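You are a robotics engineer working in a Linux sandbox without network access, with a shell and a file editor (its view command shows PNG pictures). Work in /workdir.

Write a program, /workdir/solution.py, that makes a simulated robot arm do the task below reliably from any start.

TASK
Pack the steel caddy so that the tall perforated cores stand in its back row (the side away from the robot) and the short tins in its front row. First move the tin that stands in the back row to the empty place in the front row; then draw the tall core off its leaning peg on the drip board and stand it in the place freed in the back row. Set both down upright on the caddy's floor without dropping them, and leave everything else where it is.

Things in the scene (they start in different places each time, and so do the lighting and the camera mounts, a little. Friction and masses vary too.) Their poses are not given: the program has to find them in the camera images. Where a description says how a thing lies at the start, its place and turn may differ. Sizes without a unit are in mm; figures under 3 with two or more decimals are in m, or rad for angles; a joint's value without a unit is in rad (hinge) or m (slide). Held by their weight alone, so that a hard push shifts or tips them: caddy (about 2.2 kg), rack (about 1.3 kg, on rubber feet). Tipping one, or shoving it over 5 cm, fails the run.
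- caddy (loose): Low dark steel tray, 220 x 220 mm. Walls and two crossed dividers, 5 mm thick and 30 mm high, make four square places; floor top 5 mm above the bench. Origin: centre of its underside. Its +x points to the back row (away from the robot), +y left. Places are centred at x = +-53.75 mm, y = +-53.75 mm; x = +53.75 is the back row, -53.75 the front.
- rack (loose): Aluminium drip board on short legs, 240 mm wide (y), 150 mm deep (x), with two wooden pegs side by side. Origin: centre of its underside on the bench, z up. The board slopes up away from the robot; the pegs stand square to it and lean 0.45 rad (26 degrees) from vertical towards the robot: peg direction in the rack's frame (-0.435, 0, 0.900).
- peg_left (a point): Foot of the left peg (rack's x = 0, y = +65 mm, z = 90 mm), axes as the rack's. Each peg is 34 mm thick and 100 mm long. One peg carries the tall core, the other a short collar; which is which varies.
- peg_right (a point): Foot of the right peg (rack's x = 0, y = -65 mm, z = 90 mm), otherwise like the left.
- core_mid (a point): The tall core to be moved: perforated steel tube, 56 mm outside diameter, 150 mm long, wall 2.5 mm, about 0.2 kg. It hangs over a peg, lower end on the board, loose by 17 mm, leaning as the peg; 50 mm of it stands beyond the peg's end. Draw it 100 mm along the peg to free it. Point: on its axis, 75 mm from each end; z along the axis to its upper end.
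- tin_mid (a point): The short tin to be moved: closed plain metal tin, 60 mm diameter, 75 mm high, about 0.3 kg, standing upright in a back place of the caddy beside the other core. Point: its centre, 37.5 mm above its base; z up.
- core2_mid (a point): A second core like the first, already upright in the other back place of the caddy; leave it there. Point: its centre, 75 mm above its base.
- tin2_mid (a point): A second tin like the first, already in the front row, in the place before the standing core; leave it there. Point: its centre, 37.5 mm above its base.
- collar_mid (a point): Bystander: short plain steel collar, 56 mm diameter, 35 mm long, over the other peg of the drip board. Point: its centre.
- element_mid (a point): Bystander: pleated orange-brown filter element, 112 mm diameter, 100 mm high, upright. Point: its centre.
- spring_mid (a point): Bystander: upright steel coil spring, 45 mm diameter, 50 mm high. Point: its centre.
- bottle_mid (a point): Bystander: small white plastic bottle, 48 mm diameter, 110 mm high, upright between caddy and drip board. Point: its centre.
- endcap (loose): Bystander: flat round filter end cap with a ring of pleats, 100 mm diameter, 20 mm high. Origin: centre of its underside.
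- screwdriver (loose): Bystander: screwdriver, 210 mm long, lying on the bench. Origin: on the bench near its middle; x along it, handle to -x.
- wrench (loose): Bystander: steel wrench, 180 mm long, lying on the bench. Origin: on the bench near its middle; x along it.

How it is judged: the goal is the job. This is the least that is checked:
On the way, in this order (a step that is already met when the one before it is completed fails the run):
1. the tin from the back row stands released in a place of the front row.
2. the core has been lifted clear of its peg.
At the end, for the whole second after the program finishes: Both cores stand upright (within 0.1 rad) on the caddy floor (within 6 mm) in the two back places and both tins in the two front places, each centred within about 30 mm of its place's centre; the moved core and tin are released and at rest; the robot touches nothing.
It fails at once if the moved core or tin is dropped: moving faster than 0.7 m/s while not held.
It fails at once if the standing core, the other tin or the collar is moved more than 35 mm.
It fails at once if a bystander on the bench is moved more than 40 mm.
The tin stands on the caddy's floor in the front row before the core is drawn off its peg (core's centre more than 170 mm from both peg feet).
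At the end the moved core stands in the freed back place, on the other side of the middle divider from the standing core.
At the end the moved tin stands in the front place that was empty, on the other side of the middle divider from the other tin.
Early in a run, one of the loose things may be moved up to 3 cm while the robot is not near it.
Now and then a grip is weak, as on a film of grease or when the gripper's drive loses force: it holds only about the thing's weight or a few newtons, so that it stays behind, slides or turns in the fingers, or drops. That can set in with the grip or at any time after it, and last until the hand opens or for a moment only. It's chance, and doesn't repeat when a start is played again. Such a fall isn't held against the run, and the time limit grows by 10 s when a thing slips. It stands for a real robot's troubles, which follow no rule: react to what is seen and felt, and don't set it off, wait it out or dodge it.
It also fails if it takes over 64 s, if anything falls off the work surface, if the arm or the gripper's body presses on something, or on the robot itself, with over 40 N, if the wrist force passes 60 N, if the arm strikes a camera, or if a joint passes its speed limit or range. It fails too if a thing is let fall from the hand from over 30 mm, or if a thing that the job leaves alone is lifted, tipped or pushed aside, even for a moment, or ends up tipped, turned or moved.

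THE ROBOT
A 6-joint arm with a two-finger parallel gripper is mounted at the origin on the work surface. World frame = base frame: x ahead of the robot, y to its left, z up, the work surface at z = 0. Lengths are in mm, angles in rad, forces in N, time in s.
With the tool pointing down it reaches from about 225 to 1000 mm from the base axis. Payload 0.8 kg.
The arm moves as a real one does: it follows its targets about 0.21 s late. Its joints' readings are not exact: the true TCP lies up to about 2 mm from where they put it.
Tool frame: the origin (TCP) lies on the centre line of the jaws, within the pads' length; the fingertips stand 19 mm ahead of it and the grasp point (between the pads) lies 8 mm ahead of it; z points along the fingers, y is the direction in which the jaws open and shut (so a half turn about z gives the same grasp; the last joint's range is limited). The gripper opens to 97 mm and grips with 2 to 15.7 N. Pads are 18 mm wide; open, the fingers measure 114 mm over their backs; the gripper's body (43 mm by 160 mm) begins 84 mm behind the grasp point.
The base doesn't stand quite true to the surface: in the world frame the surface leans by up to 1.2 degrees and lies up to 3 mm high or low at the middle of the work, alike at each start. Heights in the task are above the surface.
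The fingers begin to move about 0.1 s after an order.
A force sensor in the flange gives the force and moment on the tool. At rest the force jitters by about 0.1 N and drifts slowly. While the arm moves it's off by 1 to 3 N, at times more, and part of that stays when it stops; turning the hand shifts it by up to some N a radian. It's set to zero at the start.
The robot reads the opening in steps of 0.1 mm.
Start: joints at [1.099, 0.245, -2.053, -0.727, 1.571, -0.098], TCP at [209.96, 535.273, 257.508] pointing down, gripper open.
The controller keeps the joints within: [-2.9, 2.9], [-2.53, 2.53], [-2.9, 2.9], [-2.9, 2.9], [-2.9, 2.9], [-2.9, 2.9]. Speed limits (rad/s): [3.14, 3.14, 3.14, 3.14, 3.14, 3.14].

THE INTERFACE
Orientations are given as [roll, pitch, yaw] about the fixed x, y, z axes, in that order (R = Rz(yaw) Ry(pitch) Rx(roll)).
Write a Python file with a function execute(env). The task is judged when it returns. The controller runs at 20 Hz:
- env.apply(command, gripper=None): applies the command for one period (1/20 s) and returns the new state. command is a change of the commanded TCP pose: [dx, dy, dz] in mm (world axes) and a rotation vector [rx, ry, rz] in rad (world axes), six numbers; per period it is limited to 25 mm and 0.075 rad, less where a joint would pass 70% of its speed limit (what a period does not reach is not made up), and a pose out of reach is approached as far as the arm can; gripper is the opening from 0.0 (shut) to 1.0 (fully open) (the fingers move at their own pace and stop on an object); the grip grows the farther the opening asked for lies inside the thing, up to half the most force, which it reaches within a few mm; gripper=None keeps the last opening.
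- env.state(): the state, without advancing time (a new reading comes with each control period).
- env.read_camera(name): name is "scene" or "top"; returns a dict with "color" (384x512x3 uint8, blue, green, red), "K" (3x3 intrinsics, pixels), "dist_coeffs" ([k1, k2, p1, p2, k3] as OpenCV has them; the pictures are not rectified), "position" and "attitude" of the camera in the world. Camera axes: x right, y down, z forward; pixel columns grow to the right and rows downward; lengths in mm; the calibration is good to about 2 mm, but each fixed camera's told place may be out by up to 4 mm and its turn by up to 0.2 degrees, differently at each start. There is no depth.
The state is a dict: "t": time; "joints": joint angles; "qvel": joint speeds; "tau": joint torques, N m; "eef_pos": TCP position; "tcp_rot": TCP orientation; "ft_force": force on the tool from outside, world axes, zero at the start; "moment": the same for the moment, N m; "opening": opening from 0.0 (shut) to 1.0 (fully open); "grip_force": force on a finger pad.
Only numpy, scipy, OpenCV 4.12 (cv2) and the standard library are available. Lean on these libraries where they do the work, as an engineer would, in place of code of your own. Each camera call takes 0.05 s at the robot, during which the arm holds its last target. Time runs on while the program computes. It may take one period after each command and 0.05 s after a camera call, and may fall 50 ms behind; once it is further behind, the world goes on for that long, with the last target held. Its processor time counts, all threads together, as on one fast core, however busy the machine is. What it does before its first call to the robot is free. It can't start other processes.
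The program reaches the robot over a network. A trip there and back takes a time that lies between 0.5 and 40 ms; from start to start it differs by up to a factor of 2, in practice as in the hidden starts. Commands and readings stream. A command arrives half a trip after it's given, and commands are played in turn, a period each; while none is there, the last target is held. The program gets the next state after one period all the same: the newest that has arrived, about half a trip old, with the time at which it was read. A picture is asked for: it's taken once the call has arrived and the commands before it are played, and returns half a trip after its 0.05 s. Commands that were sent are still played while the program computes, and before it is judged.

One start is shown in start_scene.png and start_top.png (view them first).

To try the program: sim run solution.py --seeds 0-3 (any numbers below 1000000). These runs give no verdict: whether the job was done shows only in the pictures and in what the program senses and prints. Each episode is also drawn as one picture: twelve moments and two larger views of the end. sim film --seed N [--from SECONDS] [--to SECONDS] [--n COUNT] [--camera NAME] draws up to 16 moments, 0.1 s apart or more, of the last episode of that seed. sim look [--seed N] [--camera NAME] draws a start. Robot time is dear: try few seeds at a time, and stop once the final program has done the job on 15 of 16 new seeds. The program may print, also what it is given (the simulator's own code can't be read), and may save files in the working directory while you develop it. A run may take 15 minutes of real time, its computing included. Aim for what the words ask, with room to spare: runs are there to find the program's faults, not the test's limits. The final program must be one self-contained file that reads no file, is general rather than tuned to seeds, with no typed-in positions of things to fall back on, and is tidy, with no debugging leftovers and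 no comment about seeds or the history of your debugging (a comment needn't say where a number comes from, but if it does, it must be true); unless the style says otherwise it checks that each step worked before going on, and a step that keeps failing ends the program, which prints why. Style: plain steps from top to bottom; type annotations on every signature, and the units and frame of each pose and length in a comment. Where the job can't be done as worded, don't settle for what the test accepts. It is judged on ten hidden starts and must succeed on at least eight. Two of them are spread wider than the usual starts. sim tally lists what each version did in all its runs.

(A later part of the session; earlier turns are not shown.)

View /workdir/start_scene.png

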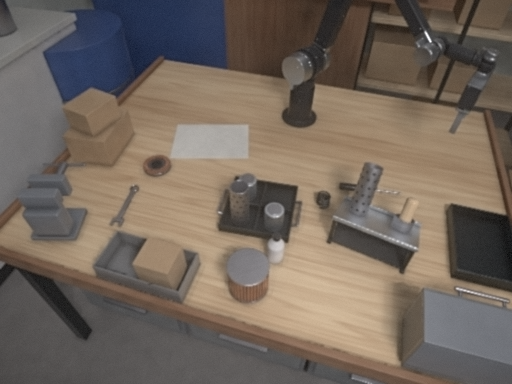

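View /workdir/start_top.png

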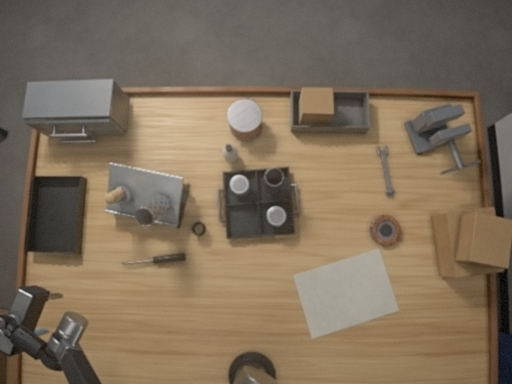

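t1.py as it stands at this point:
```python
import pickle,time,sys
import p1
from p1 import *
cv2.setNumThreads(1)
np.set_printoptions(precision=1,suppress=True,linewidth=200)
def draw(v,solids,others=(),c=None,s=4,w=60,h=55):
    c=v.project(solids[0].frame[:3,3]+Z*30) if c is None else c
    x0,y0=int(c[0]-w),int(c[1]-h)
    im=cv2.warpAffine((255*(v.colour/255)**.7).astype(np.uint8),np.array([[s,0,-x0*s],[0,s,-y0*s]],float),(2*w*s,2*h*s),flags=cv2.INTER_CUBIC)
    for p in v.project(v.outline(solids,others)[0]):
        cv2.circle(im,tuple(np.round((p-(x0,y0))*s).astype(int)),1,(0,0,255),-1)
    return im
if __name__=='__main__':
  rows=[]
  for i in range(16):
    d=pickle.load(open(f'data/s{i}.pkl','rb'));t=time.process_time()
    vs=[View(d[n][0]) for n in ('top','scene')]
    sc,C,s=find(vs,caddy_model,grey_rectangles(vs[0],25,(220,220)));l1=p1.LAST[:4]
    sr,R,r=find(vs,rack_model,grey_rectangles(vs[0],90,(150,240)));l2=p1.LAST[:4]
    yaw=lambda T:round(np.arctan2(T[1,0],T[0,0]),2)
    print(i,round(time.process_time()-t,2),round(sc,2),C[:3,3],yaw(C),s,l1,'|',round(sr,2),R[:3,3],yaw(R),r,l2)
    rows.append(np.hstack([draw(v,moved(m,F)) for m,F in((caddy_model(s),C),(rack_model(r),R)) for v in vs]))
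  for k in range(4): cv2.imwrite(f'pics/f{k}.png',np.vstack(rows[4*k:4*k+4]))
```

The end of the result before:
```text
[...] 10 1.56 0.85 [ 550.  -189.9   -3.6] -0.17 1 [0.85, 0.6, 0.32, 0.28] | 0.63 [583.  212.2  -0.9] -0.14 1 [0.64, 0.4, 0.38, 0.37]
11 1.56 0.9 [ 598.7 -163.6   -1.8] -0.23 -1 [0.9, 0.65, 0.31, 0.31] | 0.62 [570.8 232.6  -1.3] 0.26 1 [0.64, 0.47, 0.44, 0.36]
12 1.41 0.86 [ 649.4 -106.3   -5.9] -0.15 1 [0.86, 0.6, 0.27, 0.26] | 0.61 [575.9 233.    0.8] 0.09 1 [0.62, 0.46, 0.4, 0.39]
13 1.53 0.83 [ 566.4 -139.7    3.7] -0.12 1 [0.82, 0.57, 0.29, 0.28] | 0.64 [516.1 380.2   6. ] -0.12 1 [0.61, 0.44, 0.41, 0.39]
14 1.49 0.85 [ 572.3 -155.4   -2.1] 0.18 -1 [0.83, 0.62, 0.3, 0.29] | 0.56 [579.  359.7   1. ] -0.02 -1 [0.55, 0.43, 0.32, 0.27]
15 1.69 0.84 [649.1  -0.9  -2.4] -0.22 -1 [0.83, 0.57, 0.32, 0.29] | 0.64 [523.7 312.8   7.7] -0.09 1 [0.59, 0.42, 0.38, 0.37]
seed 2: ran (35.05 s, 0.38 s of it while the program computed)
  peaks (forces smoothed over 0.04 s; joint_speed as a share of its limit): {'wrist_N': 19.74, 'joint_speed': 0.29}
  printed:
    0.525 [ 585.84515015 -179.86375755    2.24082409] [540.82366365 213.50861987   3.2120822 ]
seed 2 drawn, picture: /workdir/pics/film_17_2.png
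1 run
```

View /workdir/pics/film_17_2.png

```bash
cd /workdir; cat > t3.py <<'E'
from t1 import *
LOG,SH,C,s,R,r=pickle.load(open('data/x1.pkl','rb'))
for k,(st,T,tag) in enumerate(LOG):
    if k%3==0 or tag in('close',): print(f"{st['t']:.2f} {tag:6s}",st['eef_pos'],st['eef_pos']-T[:3,3],st['ft_force'],st['moment']*100,round(st['opening']*97,1),round(st['grip_force'],1))
T=[]
for name,sh,st in SH[1:]:
    if name in('touch','closed'):continue
    vs=[View(a) for a in sh]
    T.append(np.hstack([draw(v,[Box(pose(st['eef_pos']),(1,1,1))],c=v.project(st['eef_pos']),s=3,w=55,h=65) for v in vs]))
T+=[T[0]*0]*(12-len(T))
cv2.imwrite('pics/f0.png',np.vstack([np.hstack(T[3*k:3*k+3]) for k in range(4)]))
E
python3 t3.py; python3 -c "import matplotlib"
```

View /workdir/pics/f0.png

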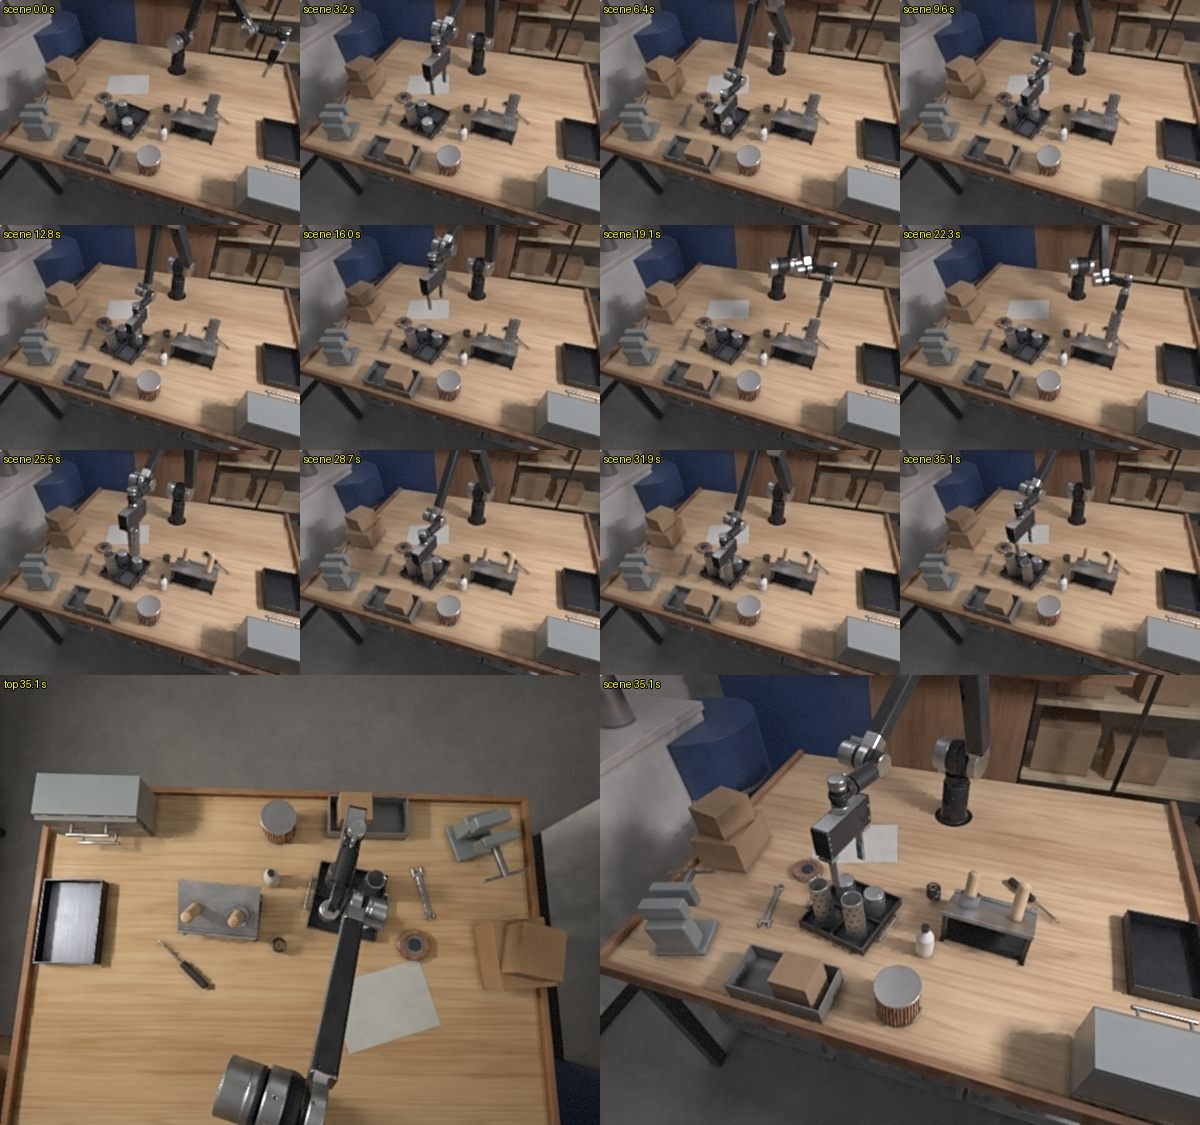

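```text
0.57 up     [209.7 534.9 256.7] [ 0.  0. -2.] [-0.1  0.1  0.1] [-0.3 -1.   0. ] 97.0 0.0
0.72 up     [209.7 534.7 257.2] [ -0.1  -0.2 -19.6] [-0.2 -0.5 -0.2] [ 0.6 -1.3 -0.4] 97.0 0.0
0.88 up     [209.7 534.8 268. ] [ -0.   -0.1 -30.7] [ 1.1 -0.7 -0.2] [ 1.1 -1.3 -1. ] 97.0 0.0
1.02 over   [210.2 535.7 288.5] [ -1.4   3.5 -16.2] [ 0.3 -0.2  0.9] [ 0.9 -0.6  1.1] 97.0 0.0
1.18 over   [210.4 534.5 301.5] [-17.3  26.9  -3.5] [-1.  -0.1  0. ] [3.  4.7 0.1] 97.0 0.0
1.32 over   [221.9 522.1 308.5] [-36.1  61.1   3.1] [-1.  -0.1 -0.7] [ 5.1 -0.8  0.2] 97.0 0.0
1.48 over   [245.3 486.4 308.7] [-44.9  74.6   3. ] [ 0.3  0.3 -2.3] [ 2.3  3.6 -0.3] 97.0 0.0
1.62 over   [275.8 441.  309.6] [-46.5  78.4   3.4] [ 0.2 -0.6 -1.4] [-0.3  0.9 -2.5] 97.0 0.0
1.77 over   [307.9 392.7 310.2] [-46.6  79.3   3.6] [-0.1 -0.4 -0.2] [-0.4  1.   1. ] 97.0 0.0
1.93 over   [340.2 343.7 310.7] [-46.4  79.6   3.7] [-2.  -0.5  0.2] [-0.6  0.4 -2.1] 97.0 0.0
2.08 over   [372.7 294.7 311.2] [-46.1  79.8   3.9] [ 0.7 -0.  -1.4] [-1.4  1.1  0.5] 97.0 0.0
2.23 over   [404.8 245.4 311.6] [-46.1  79.7   3.9] [-0.3  1.2 -1.3] [ 2.   0.9 -0.7] 97.0 0.0
2.38 over   [433.1 194.9 311.7] [-50.   78.5   3.5] [-1.5  0.1 -0.1] [-0.4 -0.2 -1.2] 97.0 0.0
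2.52 over   [465.  146.1 312.9] [-50.3  78.9   4.3] [-0.4 -0.4  0.7] [-1.5  0.1  0.1] 97.0 0.0
2.67 over   [497.   97.1 313.5] [-50.4  79.2   4.6] [-1.1  0.5 -0.9] [-1.  -0.4 -0.3] 97.0 0.0
2.83 over   [529.2  48.1 314.3] [-50.4  79.4   4.9] [-2.3  0.1 -1.8] [-0.3  0.   1.3] 97.0 0.0
2.98 over   [561.3  -1.  315.1] [-50.4  79.6   5.3] [ 0.5 -0.6  0.3] [-0.6 -0.3  0.1] 97.0 0.0
3.12 over   [593.5 -50.1 315.9] [-45.1  71.4   5.8] [-0.  -0.2 -0.4] [-0.6  1.2 -0. ] 97.0 0.0
3.27 over   [622.5 -95.  316.3] [-26.8  42.9   6.1] [ 0.5 -0.3 -1.5] [-3.1 -2.3  0.8] 97.0 0.0
3.42 hover  [ 640.1 -123.5  315.7] [-9.2 14.5 20. ] [ 0.  -1.   0.5] [-4.2 -2.2 -1. ] 97.0 0.0
3.58 hover  [ 646.9 -133.5  306.3] [-2.4  4.4 47. ] [0.4 0.4 0.8] [-1.3  2.  -0.3] 97.0 0.0
3.73 hover  [ 652.7 -137.2  284. ] [ 3.5  0.7 68.3] [-0.4 -0.8  1.5] [-0.3 -0.7 -0.8] 97.0 0.0
3.88 hover  [ 653.4 -137.9  244.7] [ 4.2  0.1 70.2] [-0.2  0.6  1.6] [-1.2  0.6 -1.3] 97.0 0.0
4.03 hover  [ 653.5 -138.   203.1] [ 4.2 -0.1 50.4] [ 1.2 -0.4 -1.2] [ 0.2  1.4 -1.9] 97.0 0.0
4.17 hover  [ 652.7 -137.8  171.9] [ 3.4  0.1 21.6] [-1.8  0.3 -0. ] [-0.7  0.1  0.3] 97.0 0.0
4.33 hover  [ 651.6 -137.7  158.1] [2.4 0.2 7.9] [ 1.2 -0.2 -0.4] [-0.9  1.7  0.8] 97.0 0.0
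4.47 hover  [ 650.7 -137.7  154.1] [1.5 0.3 3.9] [0.4 0.7 0.7] [ 0.4 -1.2  0.7] 97.0 0.0
4.78 down   [ 649.8 -137.6  151.7] [0.5 0.3 2.6] [0.8 0.2 0.3] [-0.3  1.4 -0.2] 97.0 0.0
4.93 down   [ 649.8 -137.6  150.7] [ 0.5  0.3 12.2] [ 0.4 -0.1  0.5] [-0.2  2.   0.1] 97.0 0.0
5.08 down   [ 649.9 -137.7  144.4] [ 0.7  0.3 25.6] [ 0.6 -0.  -0.5] [-0.3  0.3 -0.2] 97.0 0.0
5.23 down   [ 649.8 -137.6  128.8] [ 0.5  0.3 31.1] [ 0.2  0.2 -0.2] [ 0.   0.2 -0.8] 97.0 0.0
5.38 down   [ 649.5 -137.6  108.7] [ 0.3  0.4 30.8] [-0.2  0.6 -1. ] [ 0.2  0.8 -0.2] 97.0 0.0
5.53 down   [ 649.4 -137.5   88.6] [ 0.1  0.4 21.2] [-0.9  0.3  0.1] [-0.3 -0.8 -0.7] 97.0 0.0
5.68 down   [ 649.1 -137.4   74. ] [-0.1  0.5  7.8] [ 0.7 -0.5 -0.3] [-0.6 -0.  -1.1] 97.0 0.0
5.83 down   [ 649.3 -137.5   68.6] [0.1 0.5 2.4] [ 0.1 -0.   0.6] [-3.2 -0.4 -0.9] 97.0 0.0
5.98 down   [ 649.7 -137.6   67.9] [0.4 0.4 1.6] [-0.2  0.1  0.6] [-1.5  0.   1.4] 97.0 0.0
6.29 close  [ 649.7 -137.6   67.3] [0.4 0.3 1.1] [0.1 0.1 0.5] [-1.1 -0.7 -0.5] 97.0 0.0
6.34 close  [ 649.7 -137.6   67.3] [0.4 0.4 1. ] [0.3 0.  0.3] [ 0.4  0.4 -0.4] 97.0 0.0
6.39 close  [ 649.6 -137.6   67.2] [0.4 0.4 1. ] [ 0.4 -0.   0.2] [-2.1  0.4 -0.1] 95.9 0.0
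6.44 close  [ 649.6 -137.6   67.2] [0.4 0.4 0.9] [0.2 0.1 0.5] [-0.5  1.   1.1] 91.0 0.0
6.49 close  [ 649.6 -137.6   67.2] [0.4 0.4 0.9] [ 0.2 -0.1  0.5] [-2.4 -1.2 -2.2] 84.4 0.0
6.54 close  [ 649.6 -137.6   67.1] [0.4 0.4 0.9] [ 0.4 -0.1  0.3] [ 0.2 -0.6 -0.7] 77.3 0.0
6.59 close  [ 649.6 -137.6   67.1] [0.4 0.4 0.9] [0.1 0.1 0.4] [-2.8  2.  -1.5] 70.0 0.0
6.64 close  [ 649.5 -137.6   67.1] [0.2 0.4 0.8] [-2.6 -0.  -0.5] [ 0.2 38.2  2.6] 62.5 0.6
6.69 close  [ 649.5 -137.5   67. ] [0.2 0.4 0.8] [0.6 0.1 0.5] [0.  0.3 1.7] 59.1 7.8
6.74 close  [ 649.5 -137.5   67. ] [0.2 0.4 0.8] [0.7 0.1 0.4] [-1.4 -0.6 -1.1] 59.1 7.8
6.79 close  [ 649.5 -137.5   67. ] [0.2 0.4 0.8] [0.7 0.2 0.3] [-1.6  0.7  0.8] 59.1 7.8
6.84 close  [ 649.5 -137.5   67. ] [0.2 0.4 0.8] [0.7 0.2 0.3] [ 0.6 -0.6 -0.1] 59.1 7.8
6.89 close  [ 649.5 -137.5   67. ] [0.2 0.4 0.8] [1.  0.1 0.5] [ 0.3 -1.1  0.7] 59.1 7.8
6.94 close  [ 649.5 -137.5   67. ] [0.2 0.4 0.8] [0.7 0.2 0.4] [ 0.5 -0.6  0.9] 59.1 7.8
6.99 close  [ 649.5 -137.5   67. ] [0.2 0.4 0.8] [0.6 0.  0.6] [0.3 2.5 1.2] 59.1 7.8
7.04 close  [ 649.5 -137.5   67. ] [0.2 0.4 0.8] [ 0.7 -0.3  0.2] [ 1.   0.9 -0.1] 59.1 7.8
7.09 close  [ 649.5 -137.5   67. ] [0.2 0.4 0.8] [0.7 0.1 0.2] [-1.3  1.9 -1.8] 59.1 7.8
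7.14 close  [ 649.5 -137.5   67. ] [0.2 0.4 0.8] [0.9 0.1 0.4] [ 2.9 -0.7  2.2] 59.1 7.8
7.19 close  [ 649.5 -137.5   67. ] [0.2 0.4 0.8] [ 1.  -0.   0.4] [0.7 1.3 1.6] 59.1 7.8
7.24 close  [ 649.5 -137.5   67. ] [0.2 0.4 0.8] [ 0.7 -0.1  0.4] [ 1.4  1.8 -0.6] 59.1 7.8
7.50 lift   [ 649.5 -137.5   67. ] [ 0.2  0.4 -1.5] [ 0.6 -0.   0.5] [-0.6  0.8 -0.3] 59.1 7.8
7.65 lift   [ 649.5 -137.5   67. ] [  0.2   0.4 -10.6] [ 0.6 -0.   0.4] [2.2 0.4 0.7] 59.1 7.8
7.80 lift   [ 647.2 -136.8   68.3] [ -2.1   1.1 -23. ] [-0.6  0.3 -3.7] [ 1.3  5.1 -0.4] 59.1 7.8
7.95 lift   [ 647.  -136.8   80.8] [ -2.3   1.2 -24.1] [-0.8 -0.5 -3. ] [ 0.4 -1.1  0.1] 59.1 7.8
8.10 lift   [ 646.3 -136.6   95.4] [ -3.    1.4 -18.6] [ 0.8 -0.5 -1.5] [ 0.8 -1.2 -0.5] 59.1 7.8
8.25 lift   [ 647.2 -136.9  107.7] [-2.1  1.1 -8.5] [-0.   0.5 -2.7] [ 0.1 -1.6 -0. ] 59.1 7.8
8.40 lift   [ 648.7 -137.3  114.6] [-0.5  0.6 -1.7] [ 0.6  0.1 -2.8] [ 0.3 -0.1 -1. ] 59.1 7.8
8.55 lift   [ 648.9 -137.4  116. ] [-0.3  0.6 -0.3] [ 0.5 -0.2 -3.4] [ 2.5  2.2 -0.8] 59.1 7.8
8.70 lift   [ 649.1 -137.4  116.4] [-0.1  0.5  0.1] [ 0.4 -0.4 -3.2] [ 1.4  1.2 -2. ] 59.1 7.8
9.01 carry  [ 649.4 -137.5  117. ] [ 9.7 -1.5  0.8] [ 0.2 -0.2 -3.3] [ 0.6  0.6 -1.2] 59.1 7.8
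9.16 carry  [ 647.6 -137.5  119.7] [31.9 -6.4  3.5] [ 1.5 -1.3 -3.3] [  0.8 -10.7  -0.7] 59.1 7.8
9.31 carry  [ 629.  -133.7  118.4] [42.  -8.5  2.2] [ 0.9 -0.  -2.9] [1.1 0.1 0.2] 59.1 7.8
9.46 carry  [ 603.8 -128.6  118.4] [43.9 -8.9  2.1] [ 1.5 -0.  -2.2] [ 1.4 -0.9 -0.8] 59.1 7.8
9.61 carry  [ 577.  -123.1  118.4] [31.5 -6.4  2.2] [ 0.3 -0.9 -3. ] [ 3.3  4.8 -1.1] 59.1 7.8
9.76 carry  [ 557.1 -119.   118.5] [13.1 -2.5  2.2] [-0.7 -0.3 -3.3] [3.4 7.  1.3] 59.1 7.8
9.91 carry  [ 548.2 -117.1  117.9] [ 4.2 -0.6  1.7] [ 0.2 -0.8 -3.5] [ 2.7  3.6 -0.7] 59.1 7.8
10.06 carry  [ 545.6 -116.4  117.4] [ 1.7 -0.   1.1] [ 0.3 -0.1 -2.5] [1.3 2.9 1.1] 59.1 7.8
10.37 lower  [ 544.4 -116.1  117. ] [0.5 0.3 1.5] [ 0.4 -0.3 -3.1] [ 1.4 -0.7 -0.1] 59.1 7.8
10.52 lower  [ 544.4 -116.1  117.1] [0.5 0.3 8.3] [ 0.4 -0.1 -3.4] [2.8 3.3 0.9] 59.1 7.8
10.67 lower  [ 545.6 -116.5  117. ] [ 1.6 -0.  20.7] [ 0.8  0.5 -2.4] [1.2 0.5 0.5] 59.1 7.8
10.82 lower  [ 545.2 -116.4  106. ] [ 1.2  0.1 22.4] [ 0.  -0.9 -2.3] [ 3.2 -0.  -2.8] 59.1 7.8
10.97 lower  [ 544.3 -116.1   91.6] [ 0.4  0.4 14.6] [ 0.1  0.6 -2.7] [0.8 0.8 0.3] 59.1 7.8
11.12 lower  [ 543.9 -116.    81.7] [-0.   0.5  5.4] [-0.7  0.5 -2.5] [ 0.3 -1.4  0.2] 59.1 7.8
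11.27 lower  [ 544.1 -116.    78.1] [0.1 0.4 1.8] [ 0.1  0.1 -2.5] [ 2.3 -0.5 -0.1] 59.1 7.8
11.42 lower  [ 544.3 -116.1   77.5] [0.3 0.4 1.3] [ 0.2  0.  -2.2] [ 0.6 -1.3 -0.3] 59.1 7.8
11.57 touch  [ 544.3 -116.1   77.3] [0.3 0.4 1.2] [-0.3 -0.3 -2.6] [ 2.9 -0.5 -0.2] 59.1 7.8
11.72 touch  [ 544.2 -116.1   77.1] [0.3 0.4 2.1] [ 0.2 -0.2 -2.3] [ 1.5 -1.1 -0.8] 59.1 7.8
11.87 touch  [ 544.2 -116.1   76.4] [0.3 0.4 3.4] [ 0.5 -0.1 -2.3] [-1.2 -0.8  1.1] 59.1 7.8
12.02 touch  [ 544.2 -116.    74.7] [0.3 0.4 3.9] [ 0.4 -0.2 -2.5] [ 0.4 -0.8 -1.3] 59.1 7.8
12.17 touch  [ 544.2 -116.    72.7] [0.2 0.4 4. ] [ 0.4  0.6 -3.4] [ 1.  -0.5  1.2] 59.1 7.8
12.32 touch  [ 544.1 -116.    70.5] [0.2 0.4 4. ] [ 0.3 -0.2 -2.6] [ 1.9  0.8 -1.6] 59.1 7.8
12.47 touch  [ 544.3 -116.1   68.5] [0.3 0.4 4.1] [-1.5  0.2  3.2] [13.2 45.5 -0.9] 59.1 7.9
12.62 touch  [ 545.4 -116.4   68.3] [1.4 0.  4.9] [-2.8  0.8 12.3] [21.9 95.7 -4.1] 59.1 7.9
12.77 touch  [ 546.1 -116.7   68.1] [ 2.2 -0.2  4.9] [-3.7  1.2 16.8] [ 21.5 100.   -1.7] 59.2 7.9
12.92 touch  [ 546.4 -116.8   68. ] [ 2.4 -0.3  4.7] [-4.9  1.4 18.8] [ 25.2 110.8  -3.1] 59.2 7.9
13.07 touch  [ 546.4 -116.8   67.9] [ 2.5 -0.3  4.7] [-4.4  1.3 18.2] [ 23.3 107.1  -3.5] 59.2 7.9
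13.38 open   [ 546.4 -116.8   67.9] [ 2.5 -0.3  4.7] [-4.   1.2 17.6] [ 22.6 100.2  -5.1] 59.2 7.9
13.53 open   [ 545.6 -116.5   66.3] [ 1.7 -0.1  3.1] [-0.3  0.3 -0.2] [-0.2  3.8  0.9] 65.3 0.0
13.68 open   [ 544.8 -116.2   64.4] [0.9 0.2 1.2] [ 1.   0.2 -0.1] [-0.2  0.7  0. ] 86.3 0.0
13.82 open   [ 544.5 -116.2   64.1] [0.6 0.3 0.9] [ 0.9 -0.3 -0.3] [ 0.7 -1.6 -0.2] 96.4 0.0
13.97 open   [ 544.4 -116.1   64. ] [0.5 0.3 0.8] [ 0.9  0.  -0.5] [-0.6  2.   2.1] 97.0 0.0
14.12 open   [ 544.3 -116.1   64. ] [0.4 0.3 0.7] [ 0.8 -0.1 -0.6] [-0.3  0.8  0.3] 97.0 0.0
14.28 open   [ 544.3 -116.1   63.9] [0.4 0.4 0.7] [ 0.9  0.  -0.5] [-0.4  1.6  0.4] 97.0 0.0
14.43 up     [ 544.3 -116.1   63.9] [ 0.3  0.4 -6.5] [ 1.1  0.1 -0.4] [1.  2.4 0.2] 97.0 0.0
14.57 up     [ 542.4 -115.5   63.6] [ -1.5   1.  -35.4] [-0.1  0.7 -0.5] [-2.9 -0.1  1.1] 97.0 0.0
14.72 up     [ 540.5 -114.9   81. ] [ -3.4   1.6 -60.7] [ 0.2  0.3 -0.1] [ 0.5 -1.9  0.5] 97.0 0.0
14.88 up     [ 538.3 -114.1  114. ] [ -5.7   2.3 -70.6] [ 0.2 -0.1 -1. ] [0.3 1.  1. ] 97.0 0.0
15.03 up     [ 539.5 -114.5  155. ] [ -4.5   1.9 -72.5] [-1.  -1.1 -0.1] [-1.6  0.8 -1.4] 97.0 0.0
15.18 up     [ 540.1 -114.7  197. ] [ -3.8   1.7 -73.2] [-0.9  1.  -0.2] [-0.4 -1.  -1.3] 97.0 0.0
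15.32 up     [ 540.7 -114.9  239.4] [ -3.2   1.5 -66.6] [-0.6  0.8  1.1] [ 0.7 -0.6 -1. ] 97.0 0.0
15.47 up     [ 541.4 -115.1  278.6] [ -2.5   1.3 -41.6] [-1.  -0.6  1.6] [-0.5 -2.7  0.7] 97.0 0.0
15.62 up     [ 541.4 -115.2  303.3] [ -2.5   1.3 -16.9] [ 0.1 -0.3  0.6] [ 0.5  0.6 -0.9] 97.0 0.0
15.78 up     [ 542.2 -115.4  313.4] [-1.8  1.1 -6.8] [ 0.3  0.4 -0.1] [ 0.7  1.2 -1. ] 97.0 0.0
15.93 up     [ 543.1 -115.7  317.6] [-0.8  0.7 -2.7] [0.3 0.7 0.5] [-0.6  0.9  0.3] 97.0 0.0
16.23 over   [ 543.9 -116.   320.4] [ 2.1 -9.1 -0.6] [ 0.6 -0.3  0.2] [ 0.5 -0.2  0.4] 97.0 0.0
16.38 over   [ 544.6 -113.9  324. ] [ 11.4 -45.3   0.2] [ 0.2 -1.7  0.6] [-7.1 -3.2 -1.5] 97.0 0.0
16.53 over   [539.6 -88.  326. ] [ 19.2 -76.9  -1.9] [-0.1 -1.7 -0.1] [-4.9  0.9  0.3] 97.0 0.0
16.68 over   [530.  -40.5 329.4] [ 22.4 -86.8  -2.8] [-1.6 -0.4 -0.8] [-1.8  3.7 -2.1] 97.0 0.0
16.83 over   [518.4  14.7 333.6] [ 23.7 -89.   -2.7] [ 0.2 -0.3  1. ] [ 0.4  7.  -0.2] 97.0 0.0
16.98 over   [506.   71.7 337.8] [ 24.2 -89.5  -2.7] [ 0.1 -0.7 -1.3] [ 1.2  8.1 -0.6] 97.0 0.0
17.13 over   [493.4 129.  341.9] [ 24.4 -89.7  -2.8] [-0.9  0.3 -1. ] [ 2.  12.7  0.4] 97.0 0.0
17.28 over   [480. 186. 350.] [ 21.7 -80.5   1.8] [0.2 0.7 1.9] [ 0.7 13.5  0.9] 97.0 0.0
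17.43 over   [465.6 236.8 351.4] [ 11.5 -48.9   1.8] [-0.7  0.8 -0.6] [ 6.7 19.   1.5] 97.0 0.0
17.58 hover  [456.1 268.4 351.3] [  2.  -17.3  10.4] [0.6 0.4 1.2] [ 5.6 19.5 -0.9] 97.0 0.0
17.73 hover  [454.8 280.8 348.7] [ 0.8 -4.9 29.6] [-1.  -0.   0.3] [ 1.  20.7  0.5] 97.0 0.0
17.88 hover  [457.4 285.9 336.1] [ 3.4  0.2 41.9] [-0.3  0.4  0.9] [ 0.3 19.2 -1.6] 97.0 0.0
18.03 hover  [457.3 286.6 312.9] [ 3.3  0.9 31.8] [-0.7 -0.9  1.9] [-1.8 19.   0.9] 97.0 0.0
18.18 hover  [457.1 286.6 294.5] [ 3.   0.9 14.8] [0.5 0.  1. ] [-2.2 18.3  1.7] 97.0 0.0
18.33 hover  [455.9 286.3 285.4] [1.9 0.6 5.7] [-0.1  0.5  0.6] [ 1.  20.5  0.8] 97.0 0.0
18.48 hover  [455.1 286.2 282.5] [1.  0.6 2.9] [-0.3  0.6  0.8] [-1.  19.5  1.2] 97.0 0.0
18.78 down   [454.4 286.2 280.9] [-0.2  0.6  2.3] [-0.1  0.7  0.9] [-0.5 18.6  1.5] 97.0 0.0
18.93 down   [454.6 286.3 280.2] [-4.5  1.1 11. ] [-0.2  0.5  1.3] [-1.3 18.5  1. ] 97.0 0.0
19.08 down   [456.7 287.6 274.6] [-11.    3.   23.4] [-0.7 -0.1  0.5] [-0.  18.9  1.3] 97.0 0.0
19.23 down   [462.9 287.6 260.7] [-13.9   3.8  28.3] [-0.3 -0.3  1. ] [ 1.4 19.9  0.5] 97.0 0.0
19.38 down   [471.2 286.8 242.6] [-14.8   3.6  29.2] [ 0.3  0.3 -0.2] [ 1.6 19.8  0.8] 97.0 0.0
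19.53 down   [478.9 285.3 222.8] [-15.6   2.9  27.2] [-0.4  0.   0.8] [ 0.8 17.2  0.7] 97.0 0.0
19.68 down   [485.1 283.3 202.4] [-13.9   1.2  16.3] [-0.3 -0.8  0.5] [-0.3 19.   0.1] 97.0 0.0
19.83 down   [491.9 282.6 189.5] [-7.6  0.6  4.4] [-0.4 -0.2  0.4] [ 1.7 19.   1.5] 97.0 0.0
19.98 down   [497.  282.6 186.2] [-2.6  0.5  1.1] [-0.4  0.4  0.2] [ 2.2 18.8 -0.6] 97.0 0.0
20.13 down   [498.8 282.4 186.2] [-0.7  0.4  1.1] [-0.8  0.3  0.3] [ 1.5 19.1  0. ] 97.0 0.0
20.44 close  [499.7 282.4 186. ] [0.1 0.4 1. ] [-0.8  0.2  0.5] [ 1.  20.4  0.9] 97.0 0.0
20.49 close  [499.7 282.4 186. ] [0.2 0.4 0.9] [-0.8  0.3  0.2] [ 0.6 18.9  0.5] 97.0 0.0
20.54 close  [499.7 282.4 186. ] [0.2 0.4 0.9] [-0.5  0.1  0.1] [ 1.  19.8 -0.2] 95.9 0.0
20.59 close  [499.8 282.4 185.9] [0.2 0.4 0.8] [-0.8 -0.1  0.4] [-1.7 17.4 -0.9] 91.0 0.0
20.64 close  [499.8 282.4 185.9] [0.2 0.4 0.8] [-0.7  0.1  0.3] [ 2.7 18.6  0.9] 84.4 0.0
20.69 close  [499.8 282.4 185.9] [0.2 0.4 0.8] [-0.7  0.3  0.1] [-0.2 18.1  1.2] 77.3 0.0
20.74 close  [499.5 282.6 185.7] [-0.   0.6  0.6] [-4.   0.7 -0.2] [ 3.5 69.7  1. ] 70.0 1.1
20.79 close  [499.5 282.7 185.7] [-0.   0.7  0.6] [-3.1  1.4 -0.5] [10.4 56.3  3.6] 62.5 0.8
20.84 close  [499.6 282.7 185.6] [-0.   0.6  0.5] [-2.8  0.6 -0.5] [ 8.  53.2  2.4] 55.2 0.7
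20.89 close  [499.6 282.6 185.7] [0.1 0.6 0.6] [-1.9 -0.1  0.5] [-2.1 49.4 -1.7] 54.8 7.8
20.94 close  [499.6 282.6 185.7] [0.1 0.6 0.6] [-2.1  0.2  0.4] [ 1.5 48.6 -0.7] 54.8 7.8
20.99 close  [499.6 282.6 185.7] [0.1 0.6 0.6] [-2.1  0.2  0.2] [ 1.  47.2 -2.8] 54.8 7.8
21.04 close  [499.6 282.6 185.7] [0.1 0.6 0.6] [-1.9  0.5  0.4] [-0.6 46.8 -1. ] 54.8 7.8
21.09 close  [499.6 282.6 185.7] [0.1 0.6 0.6] [-2.   0.5  0.3] [ 2.  46.8 -0.9] 54.8 7.8
21.14 close  [499.6 282.6 185.7] [0.1 0.6 0.6] [-1.9  0.5  0.2] [ 2.6 48.1 -0.9] 54.8 7.8
21.19 close  [499.6 282.6 185.7] [0.1 0.6 0.6] [-1.8  0.3  0.3] [ 0.2 48.  -2.2] 54.8 7.8
21.24 close  [499.6 282.6 185.7] [0.1 0.6 0.6] [-1.9  0.4  0.5] [ 1.1 46.5 -0.6] 54.8 7.8
21.29 close  [499.6 282.6 185.7] [0.1 0.6 0.6] [-1.8  0.3  0.4] [ 1.7 46.2 -0. ] 54.8 7.8
21.34 close  [499.6 282.6 185.7] [0.1 0.6 0.6] [-1.9  0.2  0.4] [-1.2 48.3 -2.7] 54.8 7.8
21.39 close  [499.6 282.6 185.7] [0.1 0.6 0.6] [-2.   0.3  0.4] [ 1.4 47.2  0.7] 54.8 7.8
21.65 draw   [499.6 282.6 185.7] [ 1.1  0.5 -1.6] [-2.1  0.2  0.5] [ 0.8 45.6 -2. ] 54.8 7.8
21.80 draw   [499.6 282.6 185.7] [  5.3   0.2 -10.2] [-2.1  0.4  1.6] [ 3.1 36.4  0.3] 54.8 7.8
21.95 draw   [498.3 281.8 189.2] [ 10.2  -1.1 -19.6] [ 0.1 -0.4 -2.5] [ 6.1 44.9  0.9] 54.8 7.8
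22.10 draw   [494.9 282.1 203.3] [ 13.   -1.3 -18.5] [-0.1  0.  -0.9] [ 3.6 38.9  0.7] 54.8 7.8
22.25 draw   [487.1 283.  216.4] [ 11.4  -0.9 -18.4] [-0.9 -0.8 -1.9] [ 3.1 42.1 -1.6] 54.8 7.8
22.40 draw   [479.8 284.  229.3] [ 10.5  -0.4 -18.5] [-0.3 -0.7 -1.1] [ 1.8 42.  -0.3] 54.8 7.8
22.55 draw   [473.2 284.7 242. ] [ 10.   -0.2 -18.7] [ 0.3  0.  -2.4] [ 4.2 42.5  1.2] 54.8 7.8
22.70 draw   [466.8 285.3 254.8] [  9.9  -0.2 -18.8] [ 0.   0.6 -0.8] [ 3.7 41.7  1.8] 54.8 7.8
22.85 draw   [460.1 285.5 267.3] [  9.1  -0.4 -18.6] [-0.7  0.4 -2.8] [ 3.6 41.   1.4] 54.8 7.8
23.00 draw   [453.2 285.4 278.9] [  5.4  -0.7 -13.5] [-1.3 -0.2 -1.4] [ 4.3 42.4  1.3] 54.8 7.8
23.15 draw   [448.1 285.2 286.9] [ 0.5 -1.  -6.2] [-0.7 -0.3 -0.9] [ 4.  39.2  0.8] 54.8 7.8
23.30 draw   [447.1 285.8 291.2] [-0.5 -0.4 -1.9] [-0.6  0.6 -1.6] [ 1.6 39.   2.6] 54.8 7.8
23.45 draw   [447.4 286.2 292.7] [-0.2  0.  -0.5] [-0.7  0.1 -1.6] [ 4.6 43.  -1.7] 54.8 7.8
23.76 carry  [447.7 286.5 293.6] [-0.9  2.5  0.4] [-0.9  0.3 -1.6] [ 4.5 40.6 -0.3] 54.8 7.8
23.91 carry  [447.6 286.3 293.8] [-10.4  22.2  -0.2] [-1.3  0.7 -1.2] [ 8.  42.6  1.7] 54.8 7.8
24.06 carry  [452.9 275.2 294.2] [-23.   48.6  -1.4] [-0.7  0.7 -1.5] [ 9.6 40.9  3. ] 54.8 7.8
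24.21 carry  [466.8 247.  295.2] [-28.   60.2  -2. ] [ 0.2  0.3 -0.4] [ 6.8 39.1  2.7] 54.8 7.8
24.36 carry  [484.8 210.5 296.8] [-28.9  63.5  -1.9] [-1.4  0.5 -2.5] [ 3.8 34.5  0.8] 54.8 7.8
24.51 carry  [503.7 171.6 298.4] [-29.   64.3  -1.9] [-0.6 -0.8 -1.8] [ 3.  29.5 -0.2] 54.8 7.8
24.66 carry  [522.4 132.1 302. ] [-29.2  64.6   0. ] [ 0.4 -0.2 -2.5] [ 5.  27.3 -0.9] 54.8 7.8
24.81 carry  [541.2  92.5 307. ] [-29.3  64.7   3.5] [-0.1  1.3 -2.6] [ 2.9 23.1 -1.5] 54.8 7.8
24.96 carry  [560.1  52.8 308.8] [-29.3  64.9   3.7] [ 0.3  2.3 -2.9] [ 4.8 21.4  0.7] 54.8 7.8
25.11 carry  [579.1  13.2 310.6] [-29.2  65.    3.8] [-0.6 -0.3 -3.6] [ 2.6 15.3  0.4] 54.8 7.8
25.26 carry  [598.1 -26.5 312.5] [-29.1  65.1   4.1] [ 0.7 -0.3 -4.2] [ 1.7 13.2  0.3] 54.8 7.8
25.41 carry  [617.1 -66.2 314.3] [-25.8  58.5   4.6] [-0.7  1.6 -2.8] [0.8 7.1 1.7] 54.8 7.8
25.56 carry  [ 634.4 -102.2  316. ] [-14.8  35.7   5.8] [ 0.4 -0.8 -1.6] [-4.7  3.5  1.5] 54.8 7.8
25.71 carry  [ 644.9 -124.8  316.7] [-4.4 13.2  6.5] [ 0.2 -0.5 -1.7] [-7.5 -0.8  1.5] 54.8 7.8
25.86 carry  [ 648.1 -133.2  314.2] [-1.2  4.8  4. ] [ 0.2 -0.4 -2.8] [-1.4  0.4 -1. ] 54.8 7.8
26.01 carry  [ 648.9 -135.8  312.2] [-0.4  2.2  2. ] [ 0.4  0.4 -2.1] [ 0.3 -1.5  0.8] 54.8 7.8
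26.32 lower  [ 649.4 -137.2  311.2] [0.1 0.7 5.8] [-0.  -0.3 -2.7] [ 1.8  0.3 -0.7] 54.8 7.8
26.47 lower  [ 650.3 -137.7  309.7] [ 1.   0.2 23.6] [-0.2 -0.1 -2.5] [1.3 4.2 0.6] 54.8 7.8
26.62 lower  [ 652.8 -138.5  299.7] [ 3.5 -0.6 42.6] [ 0.9 -0.4 -1.5] [-0.7 -2.   0.6] 54.8 7.8
26.77 lower  [ 651.7 -138.2  273.8] [ 2.4 -0.3 45.8] [ 0.3 -0.2 -1.2] [ 1.1  1.7 -0.5] 54.8 7.8
26.92 lower  [ 651.8 -138.3  246. ] [ 2.5 -0.3 46.9] [-0.9  0.4 -2.7] [-0.1  0.   1.3] 54.8 7.8
27.07 lower  [ 651.9 -138.3  217.2] [ 2.6 -0.4 42.3] [-0.   1.6 -2.9] [-0.3  1.4  0.1] 54.8 7.8
27.22 lower  [ 651.5 -138.2  190.4] [ 2.2 -0.3 25.1] [ 0.9  0.3 -4.2] [0.  0.8 0.8] 54.8 7.8
27.37 lower  [ 650.6 -138.   173.5] [ 1.4 -0.   8.2] [-0.9  1.3 -3. ] [1.7 1.5 0.8] 54.8 7.8
27.52 lower  [ 650.1 -137.8  168.3] [0.9 0.1 3. ] [ 0.3  0.  -2.4] [-0.8 -0.6  0.1] 54.8 7.8
27.67 lower  [ 650.  -137.8  167.3] [0.7 0.2 2.1] [ 0.4 -0.1 -2. ] [-0.6 -1.8 -0.2] 54.8 7.8
27.98 lower  [ 649.6 -137.7  166.3] [0.3 0.3 3.5] [ 0.3  0.1 -2. ] [ 0.7 -0.6  0.1] 54.8 7.8
28.12 lower  [ 649.7 -137.7  165. ] [ 0.5  0.3 11.7] [ 0.1  0.1 -2. ] [-0.2  0.1  0.1] 54.8 7.8
28.27 lower  [ 649.8 -137.7  158.6] [ 0.5  0.2 19.6] [ 0.  -0.8 -1.4] [ 2.3  1.1 -1.1] 54.8 7.8
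28.43 lower  [ 649.6 -137.7  146.4] [ 0.3  0.3 19.4] [ 1.  -0.1 -1.9] [ 1.9  0.6 -0.3] 54.8 7.8
28.57 lower  [ 649.2 -137.5  133.5] [-0.   0.4 11.3] [ 0.2 -0.2 -2.7] [-1.1 -0.2  0. ] 54.8 7.8
28.73 lower  [ 649.2 -137.5  125.8] [-0.1  0.4  3.5] [ 0.9 -0.2 -2.4] [ 1.1  1.2 -0.1] 54.8 7.8
28.88 lower  [ 649.5 -137.6  123.8] [0.2 0.3 1.5] [ 0.6  0.4 -2. ] [-0.3  0.5  0.6] 54.8 7.8
29.02 lower  [ 649.6 -137.7  123.5] [0.3 0.3 1.3] [ 0.2  0.2 -2.2] [ 0.1 -1.1  0.2] 54.8 7.8
29.18 touch  [ 649.6 -137.6  123.3] [0.3 0.3 1.4] [ 0.1 -0.1 -1.9] [ 0.2  1.2 -0.7] 54.8 7.8
29.32 touch  [ 649.5 -137.6  123. ] [0.3 0.3 2.5] [ 0.2 -0.1 -2.4] [-0.2  0.9 -1.2] 54.8 7.8
29.48 touch  [ 649.5 -137.6  121.9] [0.3 0.3 3.7] [ 0.2  0.  -1.6] [ 0.9 -0.5  0.4] 54.8 7.8
29.62 touch  [ 649.5 -137.6  120.1] [0.2 0.3 4. ] [-0.2 -0.6 -2.3] [ 0.1 -0.1 -0.3] 54.8 7.8
29.77 touch  [ 649.4 -137.6  117.9] [0.2 0.3 4. ] [-0.5 -0.  -2.4] [ 0.2  0.5 -0.5] 54.8 7.8
29.93 touch  [ 649.5 -137.6  115.8] [0.2 0.3 4. ] [-0.5 -0.8 -2.5] [ 0.7 -0.5  0.1] 54.8 7.8
30.07 touch  [ 649.5 -137.6  113.7] [0.2 0.3 4. ] [ 0.2 -0.6 -2.7] [ 1.   0.8 -0.8] 54.8 7.8
30.23 touch  [ 649.5 -137.6  111.5] [0.2 0.3 4.1] [-0.3  0.6 -2.2] [ 0.2  0.  -0.5] 54.8 7.8
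30.38 touch  [ 649.5 -137.6  109.4] [0.2 0.3 3.9] [ 0.1 -0.2 -2.3] [2.1 0.5 0.2] 54.8 7.8
30.52 touch  [ 649.5 -137.6  107.3] [0.2 0.3 2.9] [-0.4  0.  -2.7] [ 0.4 -0.2  1.5] 54.8 7.8
30.68 touch  [ 649.7 -137.7  106.2] [0.4 0.3 1.9] [-0.6  0.4  1. ] [ 6.8 21.4 -1.3] 54.8 7.9
30.82 touch  [ 649.9 -137.8  106.2] [0.6 0.2 1.9] [-1.1  0.4  3. ] [ 9.6 44.4 -2. ] 54.9 7.9
30.98 touch  [ 650.  -137.8  106.1] [0.7 0.2 1.9] [-1.6  0.5  5.1] [12.7 58.6 -1.9] 54.9 7.9
31.28 open   [ 650.  -137.8  106.1] [0.8 0.2 1.9] [-1.6  0.5  5.8] [15.6 67.5  0.1] 54.9 7.9
31.43 open   [ 649.8 -137.7  105.5] [0.6 0.2 1.3] [ 0.1 -0.   0.4] [1.3 2.7 0.2] 60.9 0.0
31.58 open   [ 649.7 -137.7  104.8] [0.5 0.3 0.6] [ 0.2 -0.  -0. ] [-1.   0.7 -0.8] 81.9 0.0
31.73 open   [ 649.7 -137.7  104.8] [0.4 0.3 0.6] [0.1 0.3 0. ] [-0.1  0.7  0.1] 96.1 0.0
31.88 open   [ 649.7 -137.7  104.8] [0.5 0.3 0.6] [ 0.4  0.3 -0.1] [-2.4  1.6  1. ] 97.0 0.0
32.03 open   [ 649.7 -137.7  104.8] [0.4 0.3 0.6] [ 0.1  0.4 -0.1] [-0.8  0.2  0.9] 97.0 0.0
32.18 open   [ 649.7 -137.7  104.8] [0.5 0.3 0.6] [ 0.2  0.4 -0.2] [-1.3  2.5  0.6] 97.0 0.0
32.33 up     [ 649.2 -137.5  104.4] [-0.1  0.4 -6.7] [ 0.6  0.3 -0.2] [-0.9  1.1  0.9] 97.0 0.0
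32.48 up     [ 647.4 -137.   103.6] [ -1.8   0.9 -35.3] [-0.5 -0.4 -0.4] [-0.6 -0.2  0.9] 97.0 0.0
32.63 up     [ 644.2 -136.   118.7] [ -5.    1.9 -61.6] [-0.4 -0.7 -1.1] [ 0.3  1.8 -1.2] 97.0 0.0
32.78 up     [ 645.  -136.3  152.9] [ -4.2   1.7 -68.9] [ 1.4 -0.5 -0.1] [-1.6  0.1  0.1] 97.0 0.0
32.93 up     [ 646.  -136.6  192.8] [ -3.3   1.4 -63.6] [-0.8 -0.9 -0.8] [-1.8  0.  -0.6] 97.0 0.0
33.08 up     [ 646.8 -136.8  230.6] [ -2.4   1.1 -39.7] [-1.6 -0.3 -0.4] [0.6 0.6 1.5] 97.0 0.0
33.23 up     [ 647.1 -136.9  254.6] [ -2.2   1.1 -15.7] [ 0.1 -0.5 -0. ] [ 0.1 -1.8 -2.1] 97.0 0.0
33.38 up     [ 647.9 -137.2  264.5] [-1.3  0.8 -5.8] [-0.3  0.1 -0.5] [-1.2  0.5 -0.3] 97.0 0.0
33.53 up     [ 648.6 -137.4  268. ] [-0.7  0.6 -2.3] [-0.6  0.4 -0.1] [-1.3 -0.  -0.4] 97.0 0.0
Traceback (most recent call last):
  File "<string>", line 1, in <module>
    import matplotlib
ModuleNotFoundError: No module named 'matplotlib'
```

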